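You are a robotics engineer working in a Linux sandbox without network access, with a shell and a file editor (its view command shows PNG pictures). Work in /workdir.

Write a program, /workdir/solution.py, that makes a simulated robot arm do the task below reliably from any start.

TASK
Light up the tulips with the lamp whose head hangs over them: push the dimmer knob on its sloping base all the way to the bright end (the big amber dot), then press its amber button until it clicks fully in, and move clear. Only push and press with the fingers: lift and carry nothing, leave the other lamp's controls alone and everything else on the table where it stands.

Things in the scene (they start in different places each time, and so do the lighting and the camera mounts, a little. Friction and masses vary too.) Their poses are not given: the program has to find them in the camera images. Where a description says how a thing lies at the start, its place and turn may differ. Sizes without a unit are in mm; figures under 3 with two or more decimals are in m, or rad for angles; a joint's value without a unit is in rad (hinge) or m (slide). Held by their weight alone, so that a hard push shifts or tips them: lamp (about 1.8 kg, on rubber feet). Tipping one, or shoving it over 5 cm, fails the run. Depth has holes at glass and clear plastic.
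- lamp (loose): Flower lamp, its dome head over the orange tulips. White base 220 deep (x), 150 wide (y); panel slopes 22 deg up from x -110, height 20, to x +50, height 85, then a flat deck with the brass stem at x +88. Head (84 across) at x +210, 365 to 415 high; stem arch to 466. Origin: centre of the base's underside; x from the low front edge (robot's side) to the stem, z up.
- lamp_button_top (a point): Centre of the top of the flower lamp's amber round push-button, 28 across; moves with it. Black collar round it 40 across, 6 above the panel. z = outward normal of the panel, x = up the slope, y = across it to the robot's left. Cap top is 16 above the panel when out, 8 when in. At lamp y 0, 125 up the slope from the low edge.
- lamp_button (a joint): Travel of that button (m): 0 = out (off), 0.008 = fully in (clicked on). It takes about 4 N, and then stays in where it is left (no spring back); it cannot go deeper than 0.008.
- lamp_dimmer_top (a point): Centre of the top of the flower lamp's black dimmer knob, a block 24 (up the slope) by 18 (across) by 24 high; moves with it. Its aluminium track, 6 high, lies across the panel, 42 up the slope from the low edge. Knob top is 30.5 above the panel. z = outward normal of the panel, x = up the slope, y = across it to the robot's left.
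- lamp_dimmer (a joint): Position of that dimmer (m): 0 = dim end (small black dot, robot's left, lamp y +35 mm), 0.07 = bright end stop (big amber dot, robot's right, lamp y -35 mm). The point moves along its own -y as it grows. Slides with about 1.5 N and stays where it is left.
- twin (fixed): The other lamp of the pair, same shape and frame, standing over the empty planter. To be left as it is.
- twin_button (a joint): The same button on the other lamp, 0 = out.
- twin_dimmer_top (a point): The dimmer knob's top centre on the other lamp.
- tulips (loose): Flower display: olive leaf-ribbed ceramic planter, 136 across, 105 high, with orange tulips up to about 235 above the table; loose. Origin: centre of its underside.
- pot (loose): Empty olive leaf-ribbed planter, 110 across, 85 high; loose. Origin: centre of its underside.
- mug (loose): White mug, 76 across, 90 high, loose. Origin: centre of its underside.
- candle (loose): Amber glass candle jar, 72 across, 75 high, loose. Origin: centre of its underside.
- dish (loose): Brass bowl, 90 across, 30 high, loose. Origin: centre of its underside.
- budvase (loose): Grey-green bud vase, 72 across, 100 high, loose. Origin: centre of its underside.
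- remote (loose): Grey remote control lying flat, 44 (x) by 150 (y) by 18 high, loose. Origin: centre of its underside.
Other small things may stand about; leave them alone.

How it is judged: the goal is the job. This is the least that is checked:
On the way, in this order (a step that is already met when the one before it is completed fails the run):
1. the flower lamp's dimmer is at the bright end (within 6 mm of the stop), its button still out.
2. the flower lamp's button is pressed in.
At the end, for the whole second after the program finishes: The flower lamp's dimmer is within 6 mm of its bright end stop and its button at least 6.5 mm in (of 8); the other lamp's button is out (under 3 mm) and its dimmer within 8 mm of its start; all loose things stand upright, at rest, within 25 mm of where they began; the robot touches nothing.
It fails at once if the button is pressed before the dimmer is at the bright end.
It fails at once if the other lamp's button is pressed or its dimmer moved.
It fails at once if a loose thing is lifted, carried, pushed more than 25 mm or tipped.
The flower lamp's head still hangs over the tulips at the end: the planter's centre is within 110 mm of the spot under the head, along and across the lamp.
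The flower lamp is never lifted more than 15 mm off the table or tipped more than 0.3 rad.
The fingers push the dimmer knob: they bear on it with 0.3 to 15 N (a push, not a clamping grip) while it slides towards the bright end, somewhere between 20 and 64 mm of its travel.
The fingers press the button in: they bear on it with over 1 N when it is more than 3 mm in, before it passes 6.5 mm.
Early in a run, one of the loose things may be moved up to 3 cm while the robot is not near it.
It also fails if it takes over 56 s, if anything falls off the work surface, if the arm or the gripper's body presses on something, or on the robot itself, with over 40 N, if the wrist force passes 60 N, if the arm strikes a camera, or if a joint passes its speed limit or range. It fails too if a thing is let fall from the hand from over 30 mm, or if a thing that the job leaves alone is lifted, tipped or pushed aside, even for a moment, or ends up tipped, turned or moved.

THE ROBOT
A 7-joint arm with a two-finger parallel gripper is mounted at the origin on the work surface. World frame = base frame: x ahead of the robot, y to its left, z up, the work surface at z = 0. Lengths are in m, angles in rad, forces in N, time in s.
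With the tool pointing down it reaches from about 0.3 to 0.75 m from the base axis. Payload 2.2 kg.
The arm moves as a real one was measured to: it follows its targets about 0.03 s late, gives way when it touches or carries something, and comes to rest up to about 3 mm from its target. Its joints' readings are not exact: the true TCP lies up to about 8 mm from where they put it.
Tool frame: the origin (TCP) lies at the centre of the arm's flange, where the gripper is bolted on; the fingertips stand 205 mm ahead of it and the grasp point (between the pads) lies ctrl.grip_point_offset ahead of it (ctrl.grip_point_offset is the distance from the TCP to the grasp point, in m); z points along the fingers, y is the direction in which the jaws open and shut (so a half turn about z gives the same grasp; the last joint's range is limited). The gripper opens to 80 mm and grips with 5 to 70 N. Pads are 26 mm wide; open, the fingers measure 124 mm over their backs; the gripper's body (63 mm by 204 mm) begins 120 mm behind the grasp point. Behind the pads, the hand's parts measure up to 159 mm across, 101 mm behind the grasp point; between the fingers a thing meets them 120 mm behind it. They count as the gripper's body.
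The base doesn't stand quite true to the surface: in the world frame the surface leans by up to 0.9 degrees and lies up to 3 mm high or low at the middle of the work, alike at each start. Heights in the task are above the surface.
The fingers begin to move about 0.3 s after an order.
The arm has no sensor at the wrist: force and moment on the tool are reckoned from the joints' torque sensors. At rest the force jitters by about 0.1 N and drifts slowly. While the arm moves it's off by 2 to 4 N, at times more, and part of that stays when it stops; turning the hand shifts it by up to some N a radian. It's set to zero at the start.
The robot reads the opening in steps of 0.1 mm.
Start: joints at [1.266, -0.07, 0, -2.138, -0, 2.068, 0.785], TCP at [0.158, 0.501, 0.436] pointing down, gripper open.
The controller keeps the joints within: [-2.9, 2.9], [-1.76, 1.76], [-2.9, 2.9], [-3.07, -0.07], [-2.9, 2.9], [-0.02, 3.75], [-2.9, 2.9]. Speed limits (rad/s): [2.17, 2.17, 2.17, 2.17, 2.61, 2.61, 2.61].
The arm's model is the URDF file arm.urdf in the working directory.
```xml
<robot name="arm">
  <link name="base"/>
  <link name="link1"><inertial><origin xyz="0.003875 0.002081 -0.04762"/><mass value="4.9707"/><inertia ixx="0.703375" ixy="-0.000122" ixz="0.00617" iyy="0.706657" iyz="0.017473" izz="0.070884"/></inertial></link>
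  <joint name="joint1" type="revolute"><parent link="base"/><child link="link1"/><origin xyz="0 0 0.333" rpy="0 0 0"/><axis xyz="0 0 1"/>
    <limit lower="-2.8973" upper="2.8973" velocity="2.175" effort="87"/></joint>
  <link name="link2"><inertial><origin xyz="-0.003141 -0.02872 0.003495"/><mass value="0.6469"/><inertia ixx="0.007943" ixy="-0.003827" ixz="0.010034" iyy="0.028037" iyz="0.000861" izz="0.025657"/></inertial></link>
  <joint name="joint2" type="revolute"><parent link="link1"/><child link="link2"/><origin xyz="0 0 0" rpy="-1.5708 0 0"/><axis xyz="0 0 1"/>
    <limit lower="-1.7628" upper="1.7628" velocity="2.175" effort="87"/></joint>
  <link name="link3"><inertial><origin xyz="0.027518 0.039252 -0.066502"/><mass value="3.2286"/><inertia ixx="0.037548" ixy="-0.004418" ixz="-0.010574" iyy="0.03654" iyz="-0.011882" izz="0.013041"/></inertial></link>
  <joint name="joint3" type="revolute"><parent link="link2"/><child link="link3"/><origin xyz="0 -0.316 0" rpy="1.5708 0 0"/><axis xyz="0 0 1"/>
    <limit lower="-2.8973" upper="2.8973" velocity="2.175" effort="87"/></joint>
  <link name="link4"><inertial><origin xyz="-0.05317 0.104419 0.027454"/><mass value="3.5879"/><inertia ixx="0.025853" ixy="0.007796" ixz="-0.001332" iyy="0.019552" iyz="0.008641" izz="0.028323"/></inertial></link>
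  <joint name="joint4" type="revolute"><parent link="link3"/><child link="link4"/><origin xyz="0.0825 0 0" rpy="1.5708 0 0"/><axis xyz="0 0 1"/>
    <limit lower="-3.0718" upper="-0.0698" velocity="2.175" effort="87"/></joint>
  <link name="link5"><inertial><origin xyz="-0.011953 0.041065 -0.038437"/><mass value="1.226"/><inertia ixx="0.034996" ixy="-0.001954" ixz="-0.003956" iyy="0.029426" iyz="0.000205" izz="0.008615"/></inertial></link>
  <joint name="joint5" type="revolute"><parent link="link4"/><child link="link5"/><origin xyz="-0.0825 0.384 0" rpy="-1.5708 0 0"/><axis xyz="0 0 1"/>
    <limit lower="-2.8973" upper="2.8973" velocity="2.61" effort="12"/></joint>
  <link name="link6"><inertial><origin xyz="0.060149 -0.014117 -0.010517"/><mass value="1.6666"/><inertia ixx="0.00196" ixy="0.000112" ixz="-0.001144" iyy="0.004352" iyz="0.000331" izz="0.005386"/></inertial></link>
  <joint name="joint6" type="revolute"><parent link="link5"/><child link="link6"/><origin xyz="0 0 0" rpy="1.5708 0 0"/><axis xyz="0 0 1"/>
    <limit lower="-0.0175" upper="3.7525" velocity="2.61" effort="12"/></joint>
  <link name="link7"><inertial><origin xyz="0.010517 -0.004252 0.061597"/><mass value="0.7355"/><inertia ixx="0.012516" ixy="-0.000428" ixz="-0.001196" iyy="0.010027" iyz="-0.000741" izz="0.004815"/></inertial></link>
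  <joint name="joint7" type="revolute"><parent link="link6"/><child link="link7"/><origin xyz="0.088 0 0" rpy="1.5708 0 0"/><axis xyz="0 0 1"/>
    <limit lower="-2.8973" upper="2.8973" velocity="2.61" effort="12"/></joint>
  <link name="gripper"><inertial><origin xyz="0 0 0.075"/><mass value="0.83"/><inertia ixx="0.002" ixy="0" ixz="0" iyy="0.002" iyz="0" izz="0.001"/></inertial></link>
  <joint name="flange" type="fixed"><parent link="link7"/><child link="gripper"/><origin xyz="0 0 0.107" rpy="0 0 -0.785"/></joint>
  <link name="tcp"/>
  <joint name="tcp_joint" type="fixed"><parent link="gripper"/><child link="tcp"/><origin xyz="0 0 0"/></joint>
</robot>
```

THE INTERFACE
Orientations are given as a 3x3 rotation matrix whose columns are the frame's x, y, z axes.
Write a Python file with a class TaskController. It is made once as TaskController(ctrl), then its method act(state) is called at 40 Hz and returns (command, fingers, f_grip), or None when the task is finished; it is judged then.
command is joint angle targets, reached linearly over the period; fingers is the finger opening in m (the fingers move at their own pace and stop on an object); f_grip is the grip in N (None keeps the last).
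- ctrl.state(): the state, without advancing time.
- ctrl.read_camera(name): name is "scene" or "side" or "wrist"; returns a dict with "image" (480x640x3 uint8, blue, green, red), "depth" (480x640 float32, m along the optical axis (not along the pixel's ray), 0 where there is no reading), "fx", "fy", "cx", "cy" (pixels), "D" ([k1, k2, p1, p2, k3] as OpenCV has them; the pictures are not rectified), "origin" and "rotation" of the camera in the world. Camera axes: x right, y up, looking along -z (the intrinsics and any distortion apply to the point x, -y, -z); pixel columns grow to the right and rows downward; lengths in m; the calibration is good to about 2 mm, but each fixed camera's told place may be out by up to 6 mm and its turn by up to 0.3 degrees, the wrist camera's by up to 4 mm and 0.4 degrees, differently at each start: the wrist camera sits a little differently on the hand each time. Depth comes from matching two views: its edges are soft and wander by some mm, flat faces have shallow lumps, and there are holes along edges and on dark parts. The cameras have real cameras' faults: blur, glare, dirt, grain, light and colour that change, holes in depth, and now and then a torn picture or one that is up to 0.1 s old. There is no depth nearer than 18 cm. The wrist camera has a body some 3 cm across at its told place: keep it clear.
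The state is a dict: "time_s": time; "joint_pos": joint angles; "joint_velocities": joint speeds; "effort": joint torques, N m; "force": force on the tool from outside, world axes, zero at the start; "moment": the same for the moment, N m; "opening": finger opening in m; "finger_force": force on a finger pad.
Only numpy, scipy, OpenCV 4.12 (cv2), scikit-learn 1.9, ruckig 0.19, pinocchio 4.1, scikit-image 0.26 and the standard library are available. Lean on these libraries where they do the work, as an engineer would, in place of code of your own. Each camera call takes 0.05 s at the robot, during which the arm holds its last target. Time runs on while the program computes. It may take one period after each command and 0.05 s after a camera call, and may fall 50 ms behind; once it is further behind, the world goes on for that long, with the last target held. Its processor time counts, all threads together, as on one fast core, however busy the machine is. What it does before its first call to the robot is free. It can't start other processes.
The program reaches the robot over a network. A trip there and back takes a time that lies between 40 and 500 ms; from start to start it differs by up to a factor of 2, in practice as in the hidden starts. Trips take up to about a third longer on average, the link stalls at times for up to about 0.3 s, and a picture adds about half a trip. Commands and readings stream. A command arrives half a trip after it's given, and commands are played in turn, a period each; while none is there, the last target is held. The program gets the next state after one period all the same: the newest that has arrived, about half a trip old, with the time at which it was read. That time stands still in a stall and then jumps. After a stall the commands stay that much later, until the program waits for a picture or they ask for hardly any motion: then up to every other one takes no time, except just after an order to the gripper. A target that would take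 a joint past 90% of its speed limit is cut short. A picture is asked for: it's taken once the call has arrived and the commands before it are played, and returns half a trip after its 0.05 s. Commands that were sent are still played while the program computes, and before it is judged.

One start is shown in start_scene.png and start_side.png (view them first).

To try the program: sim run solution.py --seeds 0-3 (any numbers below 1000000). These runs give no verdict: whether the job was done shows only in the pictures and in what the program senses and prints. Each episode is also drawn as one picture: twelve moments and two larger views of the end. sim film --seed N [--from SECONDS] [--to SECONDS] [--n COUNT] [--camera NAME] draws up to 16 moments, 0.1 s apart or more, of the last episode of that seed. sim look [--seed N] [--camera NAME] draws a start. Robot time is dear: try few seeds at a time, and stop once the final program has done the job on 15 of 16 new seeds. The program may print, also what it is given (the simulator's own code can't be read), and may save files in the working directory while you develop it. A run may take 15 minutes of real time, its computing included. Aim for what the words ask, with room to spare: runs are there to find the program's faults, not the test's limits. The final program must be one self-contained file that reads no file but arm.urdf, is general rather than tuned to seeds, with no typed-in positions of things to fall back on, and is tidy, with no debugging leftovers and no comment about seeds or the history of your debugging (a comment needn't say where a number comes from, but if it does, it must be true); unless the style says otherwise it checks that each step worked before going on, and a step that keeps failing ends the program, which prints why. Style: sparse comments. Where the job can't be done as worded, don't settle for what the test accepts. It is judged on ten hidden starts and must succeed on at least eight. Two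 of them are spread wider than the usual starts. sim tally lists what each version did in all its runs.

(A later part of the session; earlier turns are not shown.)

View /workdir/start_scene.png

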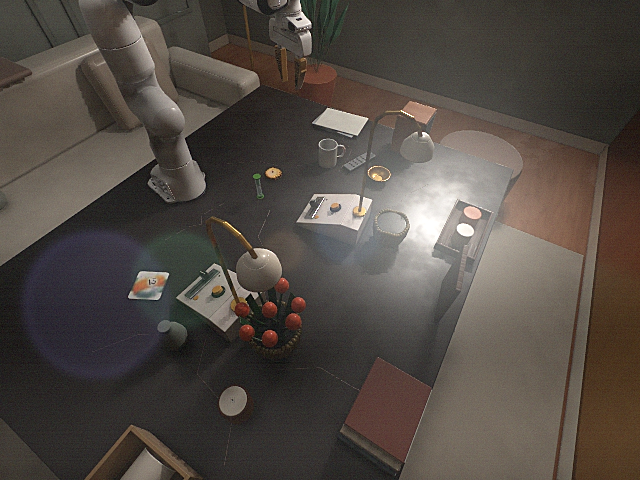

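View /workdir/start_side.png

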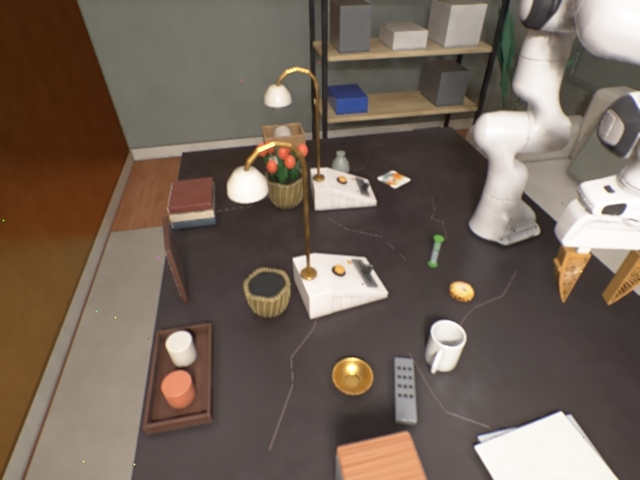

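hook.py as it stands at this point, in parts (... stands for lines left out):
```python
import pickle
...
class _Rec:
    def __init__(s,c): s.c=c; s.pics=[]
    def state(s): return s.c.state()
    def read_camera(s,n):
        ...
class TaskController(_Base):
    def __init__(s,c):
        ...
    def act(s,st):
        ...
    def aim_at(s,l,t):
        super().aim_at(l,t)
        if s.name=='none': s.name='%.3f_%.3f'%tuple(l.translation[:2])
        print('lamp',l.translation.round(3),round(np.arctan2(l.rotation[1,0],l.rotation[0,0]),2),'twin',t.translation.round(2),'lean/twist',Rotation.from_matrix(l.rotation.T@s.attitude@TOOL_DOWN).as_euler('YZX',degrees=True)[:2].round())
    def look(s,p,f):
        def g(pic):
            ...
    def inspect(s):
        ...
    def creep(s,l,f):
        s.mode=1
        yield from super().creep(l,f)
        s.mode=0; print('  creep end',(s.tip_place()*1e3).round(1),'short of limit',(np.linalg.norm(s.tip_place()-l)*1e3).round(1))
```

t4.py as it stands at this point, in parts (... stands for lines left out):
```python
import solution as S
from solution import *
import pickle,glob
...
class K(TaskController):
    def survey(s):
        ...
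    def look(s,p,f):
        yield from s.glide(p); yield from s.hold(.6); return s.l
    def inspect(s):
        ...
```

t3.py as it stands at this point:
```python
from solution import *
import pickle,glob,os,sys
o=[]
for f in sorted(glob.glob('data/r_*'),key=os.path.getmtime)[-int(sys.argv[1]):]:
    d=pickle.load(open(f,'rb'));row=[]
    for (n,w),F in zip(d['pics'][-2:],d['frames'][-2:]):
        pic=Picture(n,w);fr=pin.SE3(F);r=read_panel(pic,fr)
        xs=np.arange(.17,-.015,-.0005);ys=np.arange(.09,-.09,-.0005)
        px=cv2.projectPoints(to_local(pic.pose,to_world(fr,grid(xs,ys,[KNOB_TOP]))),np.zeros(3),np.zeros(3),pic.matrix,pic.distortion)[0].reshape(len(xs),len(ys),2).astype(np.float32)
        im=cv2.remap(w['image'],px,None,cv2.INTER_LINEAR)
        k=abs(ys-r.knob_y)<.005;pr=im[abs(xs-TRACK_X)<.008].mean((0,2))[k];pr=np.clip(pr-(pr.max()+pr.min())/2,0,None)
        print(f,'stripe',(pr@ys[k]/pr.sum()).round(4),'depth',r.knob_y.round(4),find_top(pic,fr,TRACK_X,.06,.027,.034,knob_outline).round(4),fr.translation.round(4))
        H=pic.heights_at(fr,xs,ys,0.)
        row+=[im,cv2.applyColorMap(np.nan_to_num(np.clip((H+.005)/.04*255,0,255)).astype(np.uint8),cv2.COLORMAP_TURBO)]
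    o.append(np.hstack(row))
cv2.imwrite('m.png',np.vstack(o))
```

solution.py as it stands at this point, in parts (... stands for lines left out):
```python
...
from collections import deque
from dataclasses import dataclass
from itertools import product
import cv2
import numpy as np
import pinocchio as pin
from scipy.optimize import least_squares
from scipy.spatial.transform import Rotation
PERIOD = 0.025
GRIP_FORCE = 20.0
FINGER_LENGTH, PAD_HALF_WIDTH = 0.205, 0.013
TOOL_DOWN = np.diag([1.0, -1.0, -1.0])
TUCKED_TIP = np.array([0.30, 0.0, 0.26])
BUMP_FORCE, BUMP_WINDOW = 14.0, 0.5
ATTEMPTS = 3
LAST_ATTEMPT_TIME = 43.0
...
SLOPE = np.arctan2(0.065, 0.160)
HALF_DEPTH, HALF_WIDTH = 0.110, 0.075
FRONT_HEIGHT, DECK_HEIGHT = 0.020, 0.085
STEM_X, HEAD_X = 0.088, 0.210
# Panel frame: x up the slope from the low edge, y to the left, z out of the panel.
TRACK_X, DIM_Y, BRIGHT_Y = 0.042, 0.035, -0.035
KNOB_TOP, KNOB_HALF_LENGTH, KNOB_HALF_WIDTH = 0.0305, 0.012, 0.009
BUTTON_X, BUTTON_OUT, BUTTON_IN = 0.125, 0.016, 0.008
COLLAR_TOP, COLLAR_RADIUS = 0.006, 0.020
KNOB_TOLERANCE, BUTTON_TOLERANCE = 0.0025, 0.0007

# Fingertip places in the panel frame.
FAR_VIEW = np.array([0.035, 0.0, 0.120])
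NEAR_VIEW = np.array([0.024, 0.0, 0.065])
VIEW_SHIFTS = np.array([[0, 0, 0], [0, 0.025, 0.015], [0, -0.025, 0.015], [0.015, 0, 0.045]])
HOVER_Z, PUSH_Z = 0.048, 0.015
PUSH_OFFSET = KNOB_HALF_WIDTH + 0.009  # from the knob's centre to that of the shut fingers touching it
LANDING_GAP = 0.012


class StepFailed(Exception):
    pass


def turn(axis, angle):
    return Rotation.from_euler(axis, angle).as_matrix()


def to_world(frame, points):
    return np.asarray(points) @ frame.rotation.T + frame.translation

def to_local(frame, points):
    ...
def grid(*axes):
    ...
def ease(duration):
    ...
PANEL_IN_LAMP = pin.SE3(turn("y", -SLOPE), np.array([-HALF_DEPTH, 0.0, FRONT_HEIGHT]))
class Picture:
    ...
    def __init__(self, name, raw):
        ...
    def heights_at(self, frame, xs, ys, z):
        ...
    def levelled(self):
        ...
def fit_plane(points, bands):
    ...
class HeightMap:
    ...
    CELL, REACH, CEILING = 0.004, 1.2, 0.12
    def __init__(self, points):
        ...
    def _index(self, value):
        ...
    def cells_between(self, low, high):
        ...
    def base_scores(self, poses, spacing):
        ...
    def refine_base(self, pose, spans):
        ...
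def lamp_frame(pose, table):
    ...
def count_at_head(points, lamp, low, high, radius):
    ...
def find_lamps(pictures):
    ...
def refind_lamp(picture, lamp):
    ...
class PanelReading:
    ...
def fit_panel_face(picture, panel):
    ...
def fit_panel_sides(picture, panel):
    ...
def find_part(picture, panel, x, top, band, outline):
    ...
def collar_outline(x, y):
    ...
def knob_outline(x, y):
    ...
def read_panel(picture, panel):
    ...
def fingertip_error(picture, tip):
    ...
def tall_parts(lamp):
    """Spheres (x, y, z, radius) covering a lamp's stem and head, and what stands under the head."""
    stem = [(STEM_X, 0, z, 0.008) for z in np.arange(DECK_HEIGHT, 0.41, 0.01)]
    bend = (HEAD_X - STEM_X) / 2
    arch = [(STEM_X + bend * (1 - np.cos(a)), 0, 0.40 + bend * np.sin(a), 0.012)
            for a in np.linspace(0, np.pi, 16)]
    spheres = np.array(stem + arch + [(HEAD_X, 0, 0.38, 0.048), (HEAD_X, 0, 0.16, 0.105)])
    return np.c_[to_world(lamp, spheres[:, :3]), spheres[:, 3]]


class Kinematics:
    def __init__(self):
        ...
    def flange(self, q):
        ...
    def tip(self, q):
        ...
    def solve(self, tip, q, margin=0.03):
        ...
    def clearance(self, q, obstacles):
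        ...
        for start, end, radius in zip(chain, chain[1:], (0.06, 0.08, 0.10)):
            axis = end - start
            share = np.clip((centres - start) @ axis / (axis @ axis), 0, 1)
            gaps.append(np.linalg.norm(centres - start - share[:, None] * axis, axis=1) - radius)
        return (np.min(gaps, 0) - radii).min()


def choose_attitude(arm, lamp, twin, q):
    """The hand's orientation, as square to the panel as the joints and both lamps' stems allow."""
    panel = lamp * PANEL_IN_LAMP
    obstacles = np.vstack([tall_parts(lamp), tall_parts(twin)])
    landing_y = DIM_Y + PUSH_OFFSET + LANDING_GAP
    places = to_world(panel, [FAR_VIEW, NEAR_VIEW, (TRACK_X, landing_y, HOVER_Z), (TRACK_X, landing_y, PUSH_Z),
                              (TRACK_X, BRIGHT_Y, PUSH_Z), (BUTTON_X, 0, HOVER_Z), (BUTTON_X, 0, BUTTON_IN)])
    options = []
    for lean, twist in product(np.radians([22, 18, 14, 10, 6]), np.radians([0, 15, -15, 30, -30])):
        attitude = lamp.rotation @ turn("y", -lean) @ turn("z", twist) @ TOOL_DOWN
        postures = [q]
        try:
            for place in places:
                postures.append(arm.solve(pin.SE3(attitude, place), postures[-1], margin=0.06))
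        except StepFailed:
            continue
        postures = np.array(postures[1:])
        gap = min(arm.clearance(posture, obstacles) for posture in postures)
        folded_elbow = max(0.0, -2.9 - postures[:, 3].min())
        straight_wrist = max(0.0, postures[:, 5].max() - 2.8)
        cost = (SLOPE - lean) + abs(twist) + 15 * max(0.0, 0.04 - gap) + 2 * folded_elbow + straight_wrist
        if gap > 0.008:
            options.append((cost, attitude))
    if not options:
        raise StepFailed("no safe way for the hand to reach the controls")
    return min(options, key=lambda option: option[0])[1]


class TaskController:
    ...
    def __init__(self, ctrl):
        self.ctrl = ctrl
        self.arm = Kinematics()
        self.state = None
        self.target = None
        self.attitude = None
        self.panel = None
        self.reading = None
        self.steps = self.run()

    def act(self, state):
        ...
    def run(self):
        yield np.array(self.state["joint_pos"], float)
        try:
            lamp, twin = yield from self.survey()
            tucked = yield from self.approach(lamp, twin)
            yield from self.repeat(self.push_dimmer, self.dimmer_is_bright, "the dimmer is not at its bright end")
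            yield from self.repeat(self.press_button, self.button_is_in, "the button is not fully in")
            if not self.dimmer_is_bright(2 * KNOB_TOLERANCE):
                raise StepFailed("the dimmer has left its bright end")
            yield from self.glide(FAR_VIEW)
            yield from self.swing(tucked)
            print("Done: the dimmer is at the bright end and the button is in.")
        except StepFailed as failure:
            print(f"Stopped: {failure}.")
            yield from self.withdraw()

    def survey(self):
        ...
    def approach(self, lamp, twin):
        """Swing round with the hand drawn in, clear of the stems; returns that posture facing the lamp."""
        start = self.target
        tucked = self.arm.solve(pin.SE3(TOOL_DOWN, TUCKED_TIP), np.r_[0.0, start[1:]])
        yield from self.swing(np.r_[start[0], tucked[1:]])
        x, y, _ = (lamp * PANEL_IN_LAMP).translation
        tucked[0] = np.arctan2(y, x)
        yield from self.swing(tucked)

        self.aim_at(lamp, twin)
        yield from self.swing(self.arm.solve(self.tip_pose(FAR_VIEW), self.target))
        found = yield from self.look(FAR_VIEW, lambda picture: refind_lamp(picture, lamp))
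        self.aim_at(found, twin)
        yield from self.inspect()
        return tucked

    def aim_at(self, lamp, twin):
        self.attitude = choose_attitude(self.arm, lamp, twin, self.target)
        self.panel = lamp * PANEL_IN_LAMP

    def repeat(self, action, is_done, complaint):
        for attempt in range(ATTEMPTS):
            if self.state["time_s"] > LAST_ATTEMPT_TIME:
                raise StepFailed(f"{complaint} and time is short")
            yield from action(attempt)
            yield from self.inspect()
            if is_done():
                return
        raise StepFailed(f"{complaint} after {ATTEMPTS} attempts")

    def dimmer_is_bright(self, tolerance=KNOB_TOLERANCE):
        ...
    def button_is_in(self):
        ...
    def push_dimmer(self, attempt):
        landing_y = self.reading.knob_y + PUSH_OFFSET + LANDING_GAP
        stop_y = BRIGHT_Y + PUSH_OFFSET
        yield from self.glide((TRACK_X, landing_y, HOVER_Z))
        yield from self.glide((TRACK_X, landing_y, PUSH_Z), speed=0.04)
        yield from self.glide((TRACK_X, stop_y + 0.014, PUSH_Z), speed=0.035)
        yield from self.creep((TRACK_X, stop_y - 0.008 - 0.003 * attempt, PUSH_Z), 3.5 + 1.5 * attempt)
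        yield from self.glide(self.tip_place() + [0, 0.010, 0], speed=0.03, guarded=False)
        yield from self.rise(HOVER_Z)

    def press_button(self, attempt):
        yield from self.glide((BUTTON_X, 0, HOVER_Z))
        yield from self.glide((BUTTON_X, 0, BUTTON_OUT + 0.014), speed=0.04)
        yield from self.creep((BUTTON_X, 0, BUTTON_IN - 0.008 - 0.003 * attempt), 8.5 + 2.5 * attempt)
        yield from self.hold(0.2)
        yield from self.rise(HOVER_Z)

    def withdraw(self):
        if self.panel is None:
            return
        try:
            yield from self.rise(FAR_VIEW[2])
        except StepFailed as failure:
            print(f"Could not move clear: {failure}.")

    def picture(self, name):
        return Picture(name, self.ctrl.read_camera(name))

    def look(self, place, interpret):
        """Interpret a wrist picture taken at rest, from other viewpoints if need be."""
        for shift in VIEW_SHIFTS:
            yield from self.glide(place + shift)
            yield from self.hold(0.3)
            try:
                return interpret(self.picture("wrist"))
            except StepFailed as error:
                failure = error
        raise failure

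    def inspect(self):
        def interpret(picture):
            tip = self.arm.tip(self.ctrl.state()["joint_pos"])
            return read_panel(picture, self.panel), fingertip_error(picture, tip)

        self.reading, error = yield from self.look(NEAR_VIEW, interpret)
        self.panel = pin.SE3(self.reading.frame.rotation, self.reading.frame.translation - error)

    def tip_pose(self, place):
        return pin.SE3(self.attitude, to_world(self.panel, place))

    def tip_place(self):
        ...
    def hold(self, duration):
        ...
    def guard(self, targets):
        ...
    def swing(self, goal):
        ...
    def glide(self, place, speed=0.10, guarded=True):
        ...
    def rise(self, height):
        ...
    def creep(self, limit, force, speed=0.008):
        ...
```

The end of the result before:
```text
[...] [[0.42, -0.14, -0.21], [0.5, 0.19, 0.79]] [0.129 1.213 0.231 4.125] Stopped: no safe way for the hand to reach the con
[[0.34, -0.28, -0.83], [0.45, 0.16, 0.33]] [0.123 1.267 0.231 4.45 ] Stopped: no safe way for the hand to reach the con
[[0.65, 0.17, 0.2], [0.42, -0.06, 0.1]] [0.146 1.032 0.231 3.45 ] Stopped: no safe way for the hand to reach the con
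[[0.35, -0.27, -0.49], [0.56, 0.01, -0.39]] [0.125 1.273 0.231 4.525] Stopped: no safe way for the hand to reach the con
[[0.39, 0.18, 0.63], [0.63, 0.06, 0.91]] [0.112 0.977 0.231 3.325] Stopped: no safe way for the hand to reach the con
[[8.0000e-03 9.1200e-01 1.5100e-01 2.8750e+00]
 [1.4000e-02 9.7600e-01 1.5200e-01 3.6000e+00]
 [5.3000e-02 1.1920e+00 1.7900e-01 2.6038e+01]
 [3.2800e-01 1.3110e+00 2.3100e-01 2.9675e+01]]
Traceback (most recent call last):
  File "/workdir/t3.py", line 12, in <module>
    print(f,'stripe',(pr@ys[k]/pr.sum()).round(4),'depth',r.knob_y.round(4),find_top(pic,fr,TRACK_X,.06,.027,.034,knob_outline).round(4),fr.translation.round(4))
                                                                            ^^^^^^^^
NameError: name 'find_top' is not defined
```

```bash
cd /workdir; python - <<'E'
s=open('solution.py').read()
def R(a,b):
    global s
    assert s.count(a)==1,a
    s=s.replace(a,b)
def B(a,b,n):
    global s
    i=s.index(a);j=s.index(b,i);s=s[:i]+n+s[j:]
B("# Fingertip places","class StepFailed",'''# Fingertip places in the panel frame. Views stand off from a spot along the fingers.
VIEW_SPOT = np.array([0.024, 0.0, 0.0])
VIEW_SHIFTS = np.array([[0, 0, 0], [0, 0.025, 0.015], [0, -0.025, 0.015], [0.015, 0, 0.040]])
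NEAR_STANDOFF, FAR_STANDOFF = 0.065, 0.120
HOVER_Z, PUSH_Z = 0.050, 0.015
PUSH_OFFSET = KNOB_HALF_WIDTH + 0.009  # from the knob's centre to that of the shut fingers touching it
LANDING_GAP = 0.012


''')
R("covering a lamp's stem and head, and what stands under the head.","covering a lamp's stem and head.")
R(", (HEAD_X, 0, 0.16, 0.105)]","]")
B("def choose_attitude","class TaskController",'''def view_place(attitude, standoff):
    return VIEW_SPOT - standoff * attitude[:, 2]


def push_place(attitude, knob_y):
    """Where the fingertips touch the knob's dim side, with their corners clear of the track."""
    _, corner_y, corner_z = PAD_HALF_WIDTH * np.abs(attitude[:, 0])
    return np.array([TRACK_X, knob_y + PUSH_OFFSET + corner_y, PUSH_Z + corner_z])


def dimmer_route(attitude):
    return [view_place(attitude, FAR_STANDOFF), view_place(attitude, NEAR_STANDOFF),
            push_place(attitude, DIM_Y + LANDING_GAP), push_place(attitude, BRIGHT_Y - LANDING_GAP)]


def button_route(_attitude):
    return [(BUTTON_X, 0, HOVER_Z), (BUTTON_X, 0, 0)]


def choose_attitude(arm, panel, route, obstacles, q):
    """The hand's turn in the panel frame, as square to it as the joints and obstacles allow along a route."""
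    deviations = np.radians(list(product([0, 4, 8, 12, 17, 22, 27], [0, 12, -12], [0, 15, -15, 30, -30, 45, -45])))
    awkwardness = np.abs(deviations) @ [1.0, 1.5, 1.0]
    best, best_cost = None, np.inf
    for index in np.argsort(awkwardness):
        if awkwardness[index] >= best_cost:
            break
        attitude = turn("YXZ", deviations[index]) @ TOOL_DOWN
        postures = [q]
        try:
            for place in route(attitude):
                goal = arm.solve(panel * pin.SE3(attitude, np.array(place, float)), postures[-1], margin=0.07)
                postures.extend(np.linspace(postures[-1], goal, 2 + int(np.abs(goal - postures[-1]).max() / 0.15))[1:])
        except StepFailed:
            continue
        postures = np.array(postures[1:])
        gap = min(arm.clearance(posture, obstacles) for posture in postures)
        folded_elbow = max(0.0, -2.88 - postures[:, 3].min())
        straight_wrist = max(0.0, postures[:, 5].max() - 2.85)
        cost = awkwardness[index] + 20 * max(0.0, 0.04 - gap) + 2 * folded_elbow + straight_wrist
        if gap > 0.005 and cost < best_cost:
            best, best_cost = attitude, cost
    if best is None:
        raise StepFailed("no safe way for the hand to reach the controls")
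    return best


''')
R('''        self.attitude = None
''','''        self.obstacles = None
        self.view_attitude = None
        self.attitude = None
''')
R("yield from self.glide(FAR_VIEW)\n","yield from self.glide(view_place(self.attitude, FAR_STANDOFF))\n")
R("self.tip_pose(FAR_VIEW)","self.tip_pose(view_place(self.attitude, FAR_STANDOFF))")
R("self.look(FAR_VIEW,","self.look(FAR_STANDOFF,")
R("self.look(NEAR_VIEW,","self.look(NEAR_STANDOFF,")
R("FAR_VIEW[2]","FAR_STANDOFF")
B("        self.attitude = choose_attitude","    def repeat",'''        panel = lamp * PANEL_IN_LAMP
        self.obstacles = np.vstack([tall_parts(lamp), tall_parts(twin)])
        self.view_attitude = choose_attitude(self.arm, panel, dimmer_route, self.obstacles, self.target)
        self.panel, self.attitude = panel, self.view_attitude

''')
B("        landing_y = self.reading","        yield from self.glide(self.tip_place()",'''        landing = push_place(self.attitude, self.reading.knob_y + LANDING_GAP)
        overtravel, force = 0.008 + 0.003 * attempt, 3.5 + 1.5 * attempt
        yield from self.glide(np.r_[landing[:2], HOVER_Z])
        yield from self.glide(landing, speed=0.04)
        yield from self.glide(push_place(self.attitude, BRIGHT_Y + 0.014), speed=0.035)
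        yield from self.creep(push_place(self.attitude, BRIGHT_Y - overtravel), force)
''')
R('''        yield from self.glide((BUTTON_X, 0, HOVER_Z))
''','''        self.attitude = choose_attitude(self.arm, self.panel, button_route, self.obstacles, self.target)
        overtravel, force = 0.009 + 0.003 * attempt, 8.5 + 2.5 * attempt
        yield from self.glide((BUTTON_X, 0, HOVER_Z))
''')
R("BUTTON_IN - 0.008 - 0.003 * attempt), 8.5 + 2.5 * attempt)","BUTTON_IN - overtravel), force)")
R("def look(self, place,","def look(self, standoff,")
R('''        for shift in VIEW_SHIFTS:
            yield from self.glide(place + shift)
            yield from self.hold(0.3)
            try:
''','''        self.attitude = self.view_attitude
        for shift in VIEW_SHIFTS:
            yield from self.glide(view_place(self.attitude, standoff) + shift)
            yield from self.hold(0.3)
            try:
''')
R("def turn(axis, angle):\n    return Rotation.from_euler(axis, angle)","def turn(axes, angles):\n    return Rotation.from_euler(axes, angles)")
open('solution.py','w').write(s)
h=open('hook.py').read()
h=h.replace("Rotation.from_matrix(l.rotation.T@s.attitude@TOOL_DOWN).as_euler('YZX',degrees=True)[:2].round()","s.att()").replace("print('  creep end',","print('  att',s.att(),'creep end',")
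h+="    def att(s): return Rotation.from_matrix(s.attitude@TOOL_DOWN).as_euler('YXZ',degrees=True).round()\n"
open('hook.py','w').write(h)
t=open('t4.py').read()
t=t.replace("yield from s.glide(p);","s.attitude=s.view_attitude; yield from s.glide(view_place(s.attitude,p));").replace("NEAR_VIEW","NEAR_STANDOFF").replace("rng=","np.set_printoptions(suppress=True);rng=").replace("z<.125","z<.11")
open('t4.py','w').write(t)
E
sed -i 's/find_top(pic,fr,TRACK_X,.06,.027,.034,knob_outline).round(4),fr.translation/r.button_height.round(4),r.frame.translation/' t3.py; python t3.py 3; python t4.py | tail -n +12
```

```text
data/r_0.592_-0.177.pkl stripe -0.0352 depth -0.0342 0.0161 [ 0.5108 -0.2472  0.026 ]
data/r_0.592_-0.177.pkl stripe -0.0352 depth -0.0343 0.0079 [ 0.5109 -0.2473  0.026 ]
data/r_0.491_-0.125.pkl stripe -0.0351 depth -0.0343 0.016 [ 0.3962 -0.1451  0.0208]
data/r_0.491_-0.125.pkl stripe -0.0351 depth -0.0343 0.008 [ 0.3961 -0.1451  0.0208]
data/r_0.616_0.143.pkl stripe -0.0353 depth -0.0343 0.016 [0.5388 0.2145 0.0213]
data/r_0.616_0.143.pkl stripe -0.0353 depth -0.0345 0.008 [0.5387 0.2144 0.0214]
data/r_0.491_-0.125.pkl [0.007  0.0007 0.0101 0.     0.0002 0.0019]
data/r_0.592_-0.177.pkl [0.0074 0.0009 0.0158 0.0005 0.0001 0.0013]
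data/r_0.616_0.143.pkl [0.0073 0.0035 0.0221 0.0002 0.0002 0.0016]
[[0.53, 0.17, 0.42], [0.6, -0.4, 0.46]] [-0.025  1.018  0.18  25.025] Done: the dimmer is at the bright end and the butt
[[0.37, 0.29, 0.78], [0.68, -0.04, -0.54]] [-0.02   0.912  0.216 24.125] Done: the dimmer is at the bright end and the butt
[[0.64, -0.29, -0.75], [0.51, 0.05, 0.11]] [-0.007  1.21   0.156 26.7  ] Done: the dimmer is at the bright end and the butt
[[0.68, 0.04, -0.42], [0.5, 0.23, 0.25]] [-0.008  1.175  0.185 26.625] Done: the dimmer is at the bright end and the butt
[[0.71, -0.15, 0.11], [0.54, 0.28, -0.71]] [-0.008  1.187  0.153 26.75 ] Done: the dimmer is at the bright end and the butt
[[0.46, 0.3, -0.91], [0.68, -0.1, 0.66]] [-0.018  1.037  0.229 25.125] Done: the dimmer is at the bright end and the butt
[[0.45, 0.36, 0.55], [0.49, -0.18, 0.73]] [-0.024  0.958  0.18  24.65 ] Done: the dimmer is at the bright end and the butt
[[0.64, -0.27, -0.72], [0.61, 0.18, -0.67]] [-0.007  1.198  0.152 26.625] Done: the dimmer is at the bright end and the butt
[[0.46, 0.29, 0.12], [0.54, -0.27, 0.05]] [-0.008  0.912  0.137 24.8  ] Done: the dimmer is at the bright end and the butt
[[0.53, 0.34, -0.87], [0.67, -0.13, -0.35]] [-0.007  1.091  0.225 25.675] Done: the dimmer is at the bright end and the butt
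[[0.49, -0.35, -0.22], [0.44, -0.03, -0.14]] [-0.008  1.27   0.134 26.425] Done: the dimmer is at the bright end and the butt
[[0.54, 0.25, 0.99], [0.47, -0.26, -0.22]] [-0.007  1.008  0.137 25.3  ] Done: the dimmer is at the bright end and the butt
[[0.65, -0.32, 0.02], [0.37, -0.21, 0.77]] [0.058 1.245 0.231 4.35 ] Stopped: no safe way for the hand to reach the con
[[0.67, 0.04, -0.56], [0.45, -0.4, 0.43]] [-0.008  1.072  0.134 26.   ] Done: the dimmer is at the bright end and the butt
[[0.64, 0.12, 0.22], [0.41, -0.17, 0.15]] [-0.027  1.058  0.164 25.75 ] Done: the dimmer is at the bright end and the butt
[[0.42, 0.35, 0.85], [0.47, 0.05, 0.39]] [-0.019  0.912  0.187 24.55 ] Done: the dimmer is at the bright end and the butt
[[0.68, 0.07, -0.05], [0.4, -0.3, -0.96]] [-0.008  1.082  0.164 26.   ] Done: the dimmer is at the bright end and the butt
[[0.47, 0.16, 0.29], [0.53, -0.38, -0.29]] [-0.027  0.996  0.19  24.575] Done: the dimmer is at the bright end and the butt
[[0.48, 0.13, 0.39], [0.38, 0.3, 0.34]] [-0.026  1.046  0.198 24.725] Done: the dimmer is at the bright end and the butt
[[0.53, 0.27, -0.03], [0.53, -0.21, -0.69]] [-0.008  0.912  0.137 25.   ] Done: the dimmer is at the bright end and the butt
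[[0.58, 0.3, 0.36], [0.54, 0.05, 0.13]] [-0.026  1.024  0.174 25.35 ] Done: the dimmer is at the bright end and the butt
[[0.71, -0.13, -0.67], [0.6, 0.36, -0.9]] [-0.007  1.156  0.134 26.5  ] Done: the dimmer is at the bright end and the butt
[[0.48, 0.08, 0.58], [0.55, -0.28, -0.76]] [-0.023  1.103  0.21  25.   ] Done: the dimmer is at the bright end and the butt
[[0.53, 0.24, -0.57], [0.44, 0.02, -0.62]] [-0.008  0.972  0.137 25.225] Done: the dimmer is at the bright end and the butt
[[0.41, 0.16, 0.64], [0.52, -0.17, -0.45]] [-0.023  1.023  0.231 24.55 ] Done: the dimmer is at the bright end and the butt
[[0.42, -0.02, -0.63], [0.62, 0.38, 0.92]] [-0.023  1.077  0.134 25.05 ] Done: the dimmer is at the bright end and the butt
[[0.52, 0.2, 0.0], [0.45, -0.15, 0.15]] [-0.028  0.946  0.138 24.85 ] Done: the dimmer is at the bright end and the butt
[[0.35, -0.31, -0.13], [0.66, 0.09, -0.35]] [-0.008  1.306  0.134 27.   ] Done: the dimmer is at the bright end and the butt
[[0.49, 0.16, 0.14], [0.7, -0.07, -0.19]] [-0.028  0.988  0.185 24.675] Done: the dimmer is at the bright end and the butt
[[0.47, -0.21, 0.3], [0.44, 0.24, -0.46]] [-0.008  1.258  0.134 25.95 ] Done: the dimmer is at the bright end and the butt
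[[0.63, 0.05, 0.26], [0.62, -0.34, -0.7]] [-0.027  1.111  0.168 25.775] Done: the dimmer is at the bright end and the butt
[[0.37, -0.27, 0.07], [0.43, 0.19, -0.95]] [-0.008  1.287  0.137 26.825] Done: the dimmer is at the bright end and the butt
[[0.71, -0.1, -0.23], [0.6, 0.13, 0.32]] [-0.008  1.15   0.15  26.5  ] Done: the dimmer is at the bright end and the butt
[[0.43, -0.12, 0.86], [0.49, 0.3, -0.08]] [-0.007  1.244  0.134 25.775] Done: the dimmer is at the bright end and the butt
[[0.44, 0.15, 0.34], [0.47, -0.29, 0.33]] [-0.045  0.997  0.222 24.5  ] Done: the dimmer is at the bright end and the butt
[[0.58, -0.32, 0.38], [0.45, 0.29, 0.5]] [-0.008  1.264  0.138 27.   ] Done: the dimmer is at the bright end and the butt
[[0.42, 0.29, -0.95], [0.44, -0.19, 0.46]] [-0.008  1.021  0.231 24.75 ] Done: the dimmer is at the bright end and the butt
[[0.59, -0.05, -0.55], [0.55, -0.36, -0.51]] [-0.008  1.107  0.137 25.575] Done: the dimmer is at the bright end and the butt
[[0.59, 0.36, -0.85], [0.4, -0.14, -0.2]] [-0.007  1.137  0.137 26.125] Done: the dimmer is at the bright end and the butt
[[0.5, -0.21, -0.41], [0.44, 0.33, -0.08]] [-0.026  1.22   0.184 25.725] Done: the dimmer is at the bright end and the butt
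[[0.55, -0.47, -0.87], [0.42, 0.09, -0.56]] [-0.007  1.267  0.15  27.1  ] Done: the dimmer is at the bright end and the butt
[[0.38, -0.27, 0.47], [0.6, 0.36, 0.02]] [-0.008  1.292  0.134 26.9  ] Done: the dimmer is at the bright end and the butt
[[0.43, -0.19, -0.09], [0.68, 0.13, -0.45]] [-0.049  1.24   0.216 25.45 ] Done: the dimmer is at the bright end and the butt
[[0.64, -0.11, -0.0], [0.4, 0.27, -0.6]] [-0.028  1.175  0.174 26.175] Done: the dimmer is at the bright end and the butt
[[0.59, -0.37, 0.03], [0.5, 0.21, -0.07]] [-0.008  1.266  0.137 27.025] Done: the dimmer is at the bright end and the butt
[[0.47, 0.18, 0.51], [0.59, -0.36, 0.5]] [-0.024  1.003  0.191 24.6  ] Done: the dimmer is at the bright end and the butt
[[0.62, 0.41, -0.42], [0.55, -0.4, 0.83]] [-0.008  1.134  0.136 26.15 ] Done: the dimmer is at the bright end and the butt
[[0.7, -0.17, -0.14], [0.41, 0.32, -0.27]] [-0.008  1.19   0.156 26.625] Done: the dimmer is at the bright end and the butt
[[0.44, 0.09, 0.43], [0.49, -0.23, -0.18]] [-0.027  1.078  0.231 24.75 ] Done: the dimmer is at the bright end and the butt
[[0.43, 0.36, 0.72], [0.55, -0.28, 0.38]] [-0.021  0.934  0.177 24.55 ] Done: the dimmer is at the bright end and the butt
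[[0.53, -0.4, -0.24], [0.52, 0.04, 0.31]] [-0.008  1.271  0.134 26.825] Done: the dimmer is at the bright end and the butt
[[0.48, 0.27, -0.12], [0.7, 0.06, -0.15]] [-0.008  0.912  0.137 24.775] Done: the dimmer is at the bright end and the butt
[[0.45, 0.22, 0.29], [0.41, -0.26, -0.75]] [-0.027  0.926  0.187 24.425] Done: the dimmer is at the bright end and the butt
[[0.45, 0.17, -0.97], [0.53, -0.27, 0.53]] [-0.007  0.929  0.228 24.8  ] Done: the dimmer is at the bright end and the butt
[[0.67, 0.24, -0.01], [0.51, -0.47, 0.33]] [-0.008  1.069  0.15  25.9  ] Done: the dimmer is at the bright end and the butt
[[0.58, -0.23, -0.58], [0.62, -0.02, -0.63]] [-0.023  1.207  0.168 26.125] Done: the dimmer is at the bright end and the butt
[[0.61, 0.36, 0.1], [0.64, -0.06, 0.6]] [-0.008  1.041  0.137 25.625] Done: the dimmer is at the bright end and the butt
[[0.48, 0.24, 0.01], [0.45, -0.04, -0.42]] [-0.008  0.912  0.134 24.675] Done: the dimmer is at the bright end and the butt
[[0.52, -0.28, -0.23], [0.41, 0.31, 0.29]] [-0.027  1.243  0.176 26.225] Done: the dimmer is at the bright end and the butt
[[0.46, -0.4, -0.32], [0.42, -0.02, 0.22]] [-0.008  1.285  0.165 26.575] Done: the dimmer is at the bright end and the butt
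[[0.45, -0.15, 0.36], [0.63, 0.15, 0.54]] [-0.008  1.239  0.138 25.75 ] Done: the dimmer is at the bright end and the butt
[[0.5, -0.37, 0.54], [0.45, 0.11, -0.2]] [-0.008  1.288  0.134 27.125] Done: the dimmer is at the bright end and the butt
[[0.66, 0.01, 0.64], [0.51, -0.33, 0.28]] [-0.008  1.144  0.138 26.2  ] Done: the dimmer is at the bright end and the butt
[[0.61, -0.15, 0.12], [0.43, 0.03, 0.71]] [-0.008  1.206  0.167 26.175] Done: the dimmer is at the bright end and the butt
[[0.39, -0.26, 0.04], [0.6, 0.0, 0.23]] [-0.008  1.286  0.134 26.575] Done: the dimmer is at the bright end and the butt
[[0.64, 0.07, 0.32], [0.47, -0.31, -0.41]] [-0.026  1.101  0.164 25.825] Done: the dimmer is at the bright end and the butt
[[0.41, 0.29, -0.78], [0.5, -0.44, -0.53]] [-0.007  0.971  0.221 24.725] Done: the dimmer is at the bright end and the butt
[[0.68, -0.17, 0.86], [0.66, 0.29, -0.21]] [-0.007  1.219  0.139 27.075] Done: the dimmer is at the bright end and the butt
[[0.69, -0.06, -0.75], [0.63, 0.29, -0.73]] [-0.007  1.109  0.138 26.325] Done: the dimmer is at the bright end and the butt
[[0.53, -0.31, -0.27], [0.69, -0.05, -0.33]] [-0.027  1.256  0.175 26.35 ] Done: the dimmer is at the bright end and the butt
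[[0.48, 0.23, -0.09], [0.69, -0.21, 0.51]] [-0.008  0.912  0.134 24.675] Done: the dimmer is at the bright end and the butt
[[0.52, -0.03, -0.79], [0.49, -0.34, -0.72]] [-0.007  1.077  0.138 25.2  ] Done: the dimmer is at the bright end and the butt
[[0.53, -0.47, 0.21], [0.39, 0.22, 0.92]] [-0.008  1.301  0.139 27.55 ] Done: the dimmer is at the bright end and the butt
[[0.37, -0.23, 0.67], [0.5, 0.4, 0.51]] [-0.007  1.289  0.138 26.775] Done: the dimmer is at the bright end and the butt
[[0.62, -0.36, -0.48], [0.59, 0.21, -0.9]] [-0.008  1.24   0.156 26.9  ] Done: the dimmer is at the bright end and the butt
[[0.51, 0.35, -0.88], [0.54, -0.25, 0.4]] [-0.007  1.107  0.223 25.5  ] Done: the dimmer is at the bright end and the butt
[[0.64, -0.21, -0.89], [0.5, 0.02, 0.76]] [-0.007  1.176  0.18  26.45 ] Done: the dimmer is at the bright end and the butt
[[0.63, -0.36, -0.82], [0.51, 0.09, -0.46]] [-0.007  1.232  0.153 26.95 ] Done: the dimmer is at the bright end and the butt
[[0.62, 0.16, -0.12], [0.66, -0.19, 0.25]] [-0.008  0.999  0.137 25.525] Done: the dimmer is at the bright end and the butt
[[0.47, -0.36, -0.31], [0.47, 0.37, 0.57]] [-0.027  1.274  0.175 26.4  ] Done: the dimmer is at the bright end and the butt
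[[0.51, -0.26, -0.46], [0.43, 0.04, -0.15]] [-0.025  1.237  0.176 25.95 ] Done: the dimmer is at the bright end and the butt
[[0.34, -0.29, -0.57], [0.43, 0.18, -0.7]] [-0.024  1.277  0.231 25.625] Done: the dimmer is at the bright end and the butt
[[0.39, -0.35, 0.86], [0.47, 0.24, 0.92]] [-0.007  1.31   0.134 27.15 ] Done: the dimmer is at the bright end and the butt
[[0.61, -0.24, -0.02], [0.65, 0.17, 0.66]] [-0.008  1.231  0.164 26.475] Done: the dimmer is at the bright end and the butt
[[0.55, 0.25, -0.72], [0.44, -0.04, -0.38]] [-0.007  1.026  0.134 25.45 ] Done: the dimmer is at the bright end and the butt
[[0.37, -0.34, -0.93], [0.68, -0.28, -0.92]] [-0.017  1.276  0.191 25.675] Done: the dimmer is at the bright end and the butt
[[0.62, 0.03, -0.22], [0.54, 0.37, -0.21]] [-0.027  1.086  0.167 25.65 ] Done: the dimmer is at the bright end and the butt
[[0.45, -0.39, -0.59], [0.56, 0.01, -0.75]] [-0.023  1.273  0.187 26.375] Done: the dimmer is at the bright end and the butt
[[0.43, -0.26, 0.94], [0.61, 0.35, -0.05]] [-0.007  1.28   0.139 26.65 ] Done: the dimmer is at the bright end and the butt
[[0.41, 0.14, 0.58], [0.56, -0.47, 0.63]] [-0.037  1.037  0.231 24.55 ] Done: the dimmer is at the bright end and the butt
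[[0.55, -0.09, 0.18], [0.54, 0.34, 0.18]] [-0.027  1.189  0.184 25.7  ] Done: the dimmer is at the bright end and the butt
[[0.7, -0.1, 0.54], [0.59, -0.44, 0.41]] [-0.008  1.191  0.134 26.7  ] Done: the dimmer is at the bright end and the butt
[[0.61, 0.37, 0.75], [0.5, -0.08, 0.02]] [-0.007  1.061  0.15  25.725] Done: the dimmer is at the bright end and the butt
[[0.47, 0.35, 0.78], [0.64, -0.34, 0.67]] [-0.02   0.971  0.176 24.825] Done: the dimmer is at the bright end and the butt
[[0.57, 0.41, 0.3], [0.54, 0.05, -0.68]] [-0.008  1.047  0.156 25.475] Done: the dimmer is at the bright end and the butt
[[0.52, -0.47, -0.61], [0.73, 0.06, -0.74]] [-0.008  1.284  0.173 26.975] Done: the dimmer is at the bright end and the butt
[[0.41, -0.33, 0.99], [0.54, 0.13, -0.43]] [-0.008  1.295  0.134 27.05 ] Done: the dimmer is at the bright end and the butt
[[0.42, -0.21, -0.97], [0.5, 0.41, -0.82]] [-0.007  1.207  0.207 25.25 ] Done: the dimmer is at the bright end and the butt
[[0.43, 0.19, 0.27], [0.71, -0.16, -0.14]] [-0.027  0.936  0.213 24.375] Done: the dimmer is at the bright end and the butt
[[0.55, -0.4, 0.73], [0.67, -0.05, 0.11]] [-0.007  1.284  0.139 27.625] Done: the dimmer is at the bright end and the butt
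[[0.44, -0.35, -0.36], [0.71, 0.08, -0.8]] [-0.026  1.277  0.176 26.2  ] Done: the dimmer is at the bright end and the butt
[[0.54, -0.41, -0.36], [0.46, 0.28, 0.29]] [-0.008  1.273  0.174 26.825] Done: the dimmer is at the bright end and the butt
[[0.45, 0.35, 0.14], [0.45, -0.32, -0.62]] [-0.008  0.941  0.134 24.875] Done: the dimmer is at the bright end and the butt
[[0.59, 0.44, -0.99], [0.43, 0.1, -0.56]] [-0.007  1.144  0.134 26.4  ] Done: the dimmer is at the bright end and the butt
[[0.43, 0.28, -0.62], [0.61, -0.36, -0.41]] [-0.008  0.938  0.201 24.75 ] Done: the dimmer is at the bright end and the butt
[[0.57, -0.46, 0.68], [0.47, 0.0, 0.92]] [-0.007  1.289  0.136 28.075] Done: the dimmer is at the bright end and the butt
[[0.53, -0.48, 0.96], [0.43, -0.19, 0.46]] [-0.008  1.302  0.134 28.375] Done: the dimmer is at the bright end and the butt
[[0.51, -0.2, -0.85], [0.73, 0.06, -0.33]] [-0.007  1.19   0.138 25.6  ] Done: the dimmer is at the bright end and the butt
[[0.69, -0.03, 0.67], [0.41, -0.24, -0.53]] [-0.007  1.164  0.179 26.55 ] Done: the dimmer is at the bright end and the butt
[[0.48, 0.38, 0.41], [0.48, 0.06, 0.78]] [-0.026  0.972  0.165 24.875] Done: the dimmer is at the bright end and the butt
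[[0.53, 0.4, 0.69], [0.68, -0.04, 0.47]] [-0.022  1.033  0.173 25.3  ] Done: the dimmer is at the bright end and the butt
[[0.48, -0.32, -0.93], [0.48, 0.24, -0.06]] [-0.017  1.242  0.134 26.025] Done: the dimmer is at the bright end and the butt
[[0.35, -0.29, 0.06], [0.49, 0.09, -0.41]] [-0.008  1.299  0.138 27.075] Done: the dimmer is at the bright end and the butt
[[0.67, 0.2, -0.7], [0.4, -0.22, -0.18]] [-0.007  1.084  0.134 26.1  ] Done: the dimmer is at the bright end and the butt
[[0.56, 0.45, 0.21], [0.69, -0.16, -0.45]] [-0.008  1.064  0.137 25.6  ] Done: the dimmer is at the bright end and the butt
[[0.65, 0.04, -0.95], [0.39, -0.36, -0.38]] [-0.007  1.05   0.137 26.1  ] Done: the dimmer is at the bright end and the butt
[[0.56, -0.13, 0.05], [0.35, 0.25, -0.58]] [-0.028  1.19   0.183 25.825] Done: the dimmer is at the bright end and the butt
[[0.5, -0.31, 0.52], [0.64, 0.21, 0.32]] [-0.008  1.275  0.134 26.775] Done: the dimmer is at the bright end and the butt
[[0.47, 0.24, -0.41], [0.59, -0.14, -0.78]] [-0.008  0.912  0.137 24.8  ] Done: the dimmer is at the bright end and the butt
[[0.42, 0.34, 0.31], [0.51, 0.02, 0.6]] [-0.027  0.92   0.181 24.35 ] Done: the dimmer is at the bright end and the butt
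[[0.47, -0.16, -0.17], [0.44, 0.31, 0.29]] [-0.027  1.211  0.191 25.375] Done: the dimmer is at the bright end and the butt
[[0.49, 0.36, -0.2], [0.56, -0.31, 0.67]] [-0.008  0.972  0.134 25.05 ] Done: the dimmer is at the bright end and the butt
[[0.52, -0.03, -0.95], [0.42, 0.2, 0.35]] [-0.007  1.08   0.228 25.375] Done: the dimmer is at the bright end and the butt
[[0.4, 0.15, 0.25], [0.6, 0.41, -0.16]] [-0.035  0.98   0.231 15.575] Stopped: no safe way for the hand to reach the con
[[0.42, 0.15, -0.44], [0.6, -0.22, 0.68]] [-0.008  0.912  0.134 24.65 ] Done: the dimmer is at the bright end and the butt
[[0.55, -0.48, 0.25], [0.42, -0.08, -0.37]] [-0.008  1.293  0.134 27.675] Done: the dimmer is at the bright end and the butt
[[0.44, -0.37, -0.19], [0.51, 0.27, 0.36]] [-0.008  1.292  0.137 26.75 ] Done: the dimmer is at the bright end and the butt
[[0.56, -0.28, -0.25], [0.35, 0.23, 0.68]] [-0.027  1.238  0.168 26.325] Done: the dimmer is at the bright end and the butt
[[0.44, 0.11, -0.02], [0.6, -0.32, -0.64]] [-0.028  1.008  0.231 24.4  ] Done: the dimmer is at the bright end and the butt
[[0.43, 0.3, 0.21], [0.57, -0.4, -0.92]] [-0.008  0.912  0.158 24.525] Done: the dimmer is at the bright end and the butt
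[[0.46, -0.08, -0.0], [0.52, 0.25, -0.01]] [-0.028  1.18   0.215 25.175] Done: the dimmer is at the bright end and the butt
[[0.44, -0.18, 0.68], [0.44, 0.21, 0.49]] [-0.007  1.252  0.134 26.075] Done: the dimmer is at the bright end and the butt
[[0.38, -0.31, 0.65], [0.62, -0.39, 0.72]] [-0.008  1.301  0.134 27.05 ] Done: the dimmer is at the bright end and the butt
[[0.58, -0.25, 0.07], [0.44, 0.13, 0.35]] [-0.008  1.242  0.137 26.4  ] Done: the dimmer is at the bright end and the butt
[[0.42, -0.38, -0.88], [0.62, 0.16, 0.15]] [-0.018  1.273  0.181 26.1  ] Done: the dimmer is at the bright end and the butt
[[0.65, 0.02, 0.44], [0.38, -0.21, -0.36]] [-0.008  1.129  0.167 26.05 ] Done: the dimmer is at the bright end and the butt
[[0.51, 0.0, -0.76], [0.53, 0.39, -0.89]] [-0.007  1.062  0.137 25.05 ] Done: the dimmer is at the bright end and the butt
[[0.61, -0.28, -0.33], [0.34, 0.26, 0.12]] [-0.026  1.222  0.164 26.55 ] Done: the dimmer is at the bright end and the butt
[[0.47, 0.16, 0.03], [0.36, -0.25, -0.44]] [-0.028  0.962  0.197 24.55 ] Done: the dimmer is at the bright end and the butt
[[0.49, -0.03, -0.44], [0.55, -0.43, 0.3]] [-0.025  1.098  0.197 24.975] Done: the dimmer is at the bright end and the butt
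[[0.58, 0.38, -0.03], [0.42, -0.35, -0.07]] [-0.008  1.045  0.134 25.575] Done: the dimmer is at the bright end and the butt
[[0.44, 0.36, -0.67], [0.56, -0.28, -0.16]] [-0.007  1.026  0.225 25.025] Done: the dimmer is at the bright end and the butt
[[0.66, -0.02, -0.28], [0.61, 0.35, -0.23]] [-0.008  1.112  0.173 26.025] Done: the dimmer is at the bright end and the butt
[[0.44, -0.11, -0.63], [0.65, 0.12, 0.01]] [-0.023  1.157  0.231 24.975] Done: the dimmer is at the bright end and the butt
[[0.56, -0.06, -0.54], [0.57, 0.3, -0.09]] [-0.008  1.119  0.138 25.45 ] Done: the dimmer is at the bright end and the butt
[[0.6, -0.07, 0.2], [0.5, 0.41, 0.12]] [-0.027  1.174  0.168 25.9  ] Done: the dimmer is at the bright end and the butt
[[0.42, -0.29, 0.38], [0.56, 0.1, 0.33]] [-0.008  1.285  0.134 26.725] Done: the dimmer is at the bright end and the butt
[[0.43, -0.06, 0.37], [0.58, 0.41, -0.23]] [-0.029  1.204  0.231 26.075] Done: the dimmer is at the bright end and the butt
[[0.5, 0.34, -0.91], [0.73, -0.07, 0.7]] [-0.007  1.096  0.222 25.45 ] Done: the dimmer is at the bright end and the butt
[[0.39, 0.27, 0.55], [0.55, -0.3, -0.12]] [-0.024  0.912  0.212 24.175] Done: the dimmer is at the bright end and the butt
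[[0.73, -0.08, -0.25], [0.57, 0.16, 0.29]] [-0.008  1.15   0.151 26.525] Done: the dimmer is at the bright end and the butt
[[0.68, 0.28, 0.35], [0.45, -0.23, -0.82]] [-0.008  1.094  0.15  26.   ] Done: the dimmer is at the bright end and the butt
[[0.54, -0.26, -0.16], [0.66, 0.09, -0.36]] [-0.028  1.242  0.165 26.2  ] Done: the dimmer is at the bright end and the butt
[[0.54, -0.09, -0.15], [0.49, 0.18, 0.06]] [-0.028  1.163  0.184 25.475] Done: the dimmer is at the bright end and the butt
[[0.42, -0.07, -0.55], [0.55, 0.27, 0.49]] [-0.024  1.124  0.231 25.3  ] Done: the dimmer is at the bright end and the butt
[[0.46, 0.17, -0.26], [0.57, -0.14, -0.67]] [-0.008  0.912  0.137 24.625] Done: the dimmer is at the bright end and the butt
[[0.66, 0.19, -0.48], [0.44, -0.39, 0.69]] [-0.008  1.053  0.137 25.9  ] Done: the dimmer is at the bright end and the butt
[[0.51, 0.09, 0.44], [0.45, 0.32, 0.38]] [-0.025  1.096  0.185 25.   ] Done: the dimmer is at the bright end and the butt
[[0.43, 0.36, 0.33], [0.61, -0.06, 0.59]] [-0.026  0.946  0.134 24.875] Done: the dimmer is at the bright end and the butt
[[0.69, 0.06, -0.74], [0.44, -0.34, 0.93]] [-0.007  1.064  0.137 26.2  ] Done: the dimmer is at the bright end and the butt
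[[0.41, 0.23, 0.05], [0.42, -0.31, 0.13]] [-0.008  0.912  0.209 24.1  ] Done: the dimmer is at the bright end and the butt
[[0.71, 0.2, 0.45], [0.65, -0.34, 0.8]] [-0.008  1.09   0.156 26.175] Done: the dimmer is at the bright end and the butt
[[0.43, 0.1, -0.45], [0.58, 0.37, 0.05]] [-0.008  0.958  0.134 24.5  ] Done: the dimmer is at the bright end and the butt
[[0.53, -0.13, 0.88], [0.6, 0.34, 0.35]] [-0.007  1.222  0.138 26.25 ] Done: the dimmer is at the bright end and the butt
[[0.71, 0.13, 0.78], [0.41, 0.34, 0.67]] [-0.007  1.096  0.137 26.35 ] Done: the dimmer is at the bright end and the butt
[[0.42, -0.14, -0.21], [0.5, 0.19, 0.79]] [-0.036  1.213  0.231 16.475] Stopped: no safe way for the hand to reach the con
[[0.56, 0.16, 0.03], [0.38, -0.28, -0.93]] [-0.028  0.995  0.165 25.225] Done: the dimmer is at the bright end and the butt
[[0.48, 0.38, 0.66], [0.71, 0.01, -0.85]] [-0.022  0.971  0.165 24.9  ] Done: the dimmer is at the bright end and the butt
[[0.57, 0.28, -0.43], [0.54, -0.19, -0.64]] [-0.008  1.017  0.138 25.4  ] Done: the dimmer is at the bright end and the butt
[[0.67, 0.16, 0.07], [0.63, -0.26, 0.35]] [-0.008  1.078  0.173 25.9  ] Done: the dimmer is at the bright end and the butt
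[[0.66, 0.3, 0.4], [0.67, -0.18, -0.28]] [-0.008  1.068  0.15  25.925] Done: the dimmer is at the bright end and the butt
[[0.65, -0.15, 0.58], [0.5, 0.36, -0.71]] [-0.008  1.204  0.134 26.625] Done: the dimmer is at the bright end and the butt
[[0.52, 0.1, 0.55], [0.38, -0.27, -0.52]] [-0.008  1.083  0.185 25.15 ] Done: the dimmer is at the bright end and the butt
[[0.34, -0.28, -0.83], [0.45, 0.16, 0.33]] [-0.027  1.267  0.231 25.4  ] Done: the dimmer is at the bright end and the butt
[[0.51, 0.4, 0.85], [0.71, -0.11, 0.07]] [-0.019  1.014  0.167 25.175] Done: the dimmer is at the bright end and the butt
[[0.54, -0.01, -0.81], [0.4, -0.33, -0.7]] [-0.007  1.076  0.138 25.3  ] Done: the dimmer is at the bright end and the butt
[[0.46, -0.34, -0.35], [0.53, 0.29, -0.54]] [-0.026  1.268  0.176 26.2  ] Done: the dimmer is at the bright end and the butt
[[0.39, 0.28, -0.26], [0.46, 0.02, -0.59]] [-0.008  0.975  0.137 24.975] Done: the dimmer is at the bright end and the butt
[[0.65, 0.17, 0.2], [0.42, -0.06, 0.1]] [-0.027  1.056  0.167 25.8  ] Done: the dimmer is at the bright end and the butt
[[0.64, 0.31, 0.48], [0.48, -0.44, -0.13]] [-0.008  1.063  0.156 25.8  ] Done: the dimmer is at the bright end and the butt
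[[0.53, 0.28, 0.47], [0.72, -0.19, 0.03]] [-0.025  0.99   0.179 25.05 ] Done: the dimmer is at the bright end and the butt
[[0.46, -0.41, 0.08], [0.54, -0.19, 0.23]] [-0.008  1.293  0.138 26.95 ] Done: the dimmer is at the bright end and the butt
[[0.58, -0.15, 0.52], [0.52, 0.25, -0.3]] [-0.008  1.222  0.138 26.275] Done: the dimmer is at the bright end and the butt
[[0.52, -0.19, 0.39], [0.57, -0.43, 0.17]] [-0.008  1.246  0.134 26.05 ] Done: the dimmer is at the bright end and the butt
[[0.53, 0.27, -0.05], [0.59, -0.19, 0.23]] [-0.008  0.912  0.137 25.   ] Done: the dimmer is at the bright end and the butt
[[0.57, -0.37, 0.34], [0.42, 0.17, 0.04]] [-0.008  1.272  0.134 27.225] Done: the dimmer is at the bright end and the butt
[[0.59, 0.15, -0.41], [0.4, -0.23, -0.71]] [-0.008  0.988  0.134 25.425] Done: the dimmer is at the bright end and the butt
[[0.35, -0.27, -0.49], [0.56, 0.01, -0.39]] [-0.04   1.273  0.231 25.55 ] Done: the dimmer is at the bright end and the butt
[[0.37, 0.22, -0.43], [0.48, -0.33, -0.71]] [-0.008  0.947  0.138 24.975] Done: the dimmer is at the bright end and the butt
[[0.48, 0.31, 0.2], [0.66, -0.04, 0.27]] [-0.027  0.912  0.134 24.75 ] Done: the dimmer is at the bright end and the butt
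[[0.56, -0.17, 0.36], [0.58, 0.34, -0.88]] [-0.008  1.219  0.137 26.175] Done: the dimmer is at the bright end and the butt
[[0.64, -0.15, 0.17], [0.54, 0.25, 0.33]] [-0.008  1.204  0.167 26.375] Done: the dimmer is at the bright end and the butt
[[0.68, 0.04, -0.9], [0.5, -0.18, -0.58]] [-0.007  1.081  0.134 26.225] Done: the dimmer is at the bright end and the butt
[[0.57, 0.27, 0.55], [0.52, -0.05, -0.41]] [-0.024  0.997  0.164 25.325] Done: the dimmer is at the bright end and the butt
[[0.59, -0.14, 0.51], [0.69, 0.24, 0.82]] [-0.008  1.215  0.137 26.25 ] Done: the dimmer is at the bright end and the butt
[[0.6, -0.1, -0.39], [0.36, 0.23, 0.13]] [-0.026  1.147  0.165 25.825] Done: the dimmer is at the bright end and the butt
[[0.51, -0.26, -0.12], [0.41, 0.12, 0.97]] [-0.028  1.25   0.179 26.1  ] Done: the dimmer is at the bright end and the butt
[[0.65, -0.16, 0.2], [0.56, 0.38, 0.4]] [-0.008  1.201  0.134 26.45 ] Done: the dimmer is at the bright end and the butt
[[0.39, 0.18, 0.63], [0.63, 0.06, 0.91]] [-0.035  0.977  0.231 24.35 ] Done: the dimmer is at the bright end and the butt
[[0.54, -0.1, -0.27], [0.56, 0.16, -0.12]] [-0.027  1.162  0.18  25.525] Done: the dimmer is at the bright end and the butt
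[[-0.049  0.912  0.134  4.35 ]
 [-0.028  0.912  0.134 24.424]
 [-0.008  1.115  0.156 25.762]
 [ 0.058  1.31   0.231 28.375]]
```

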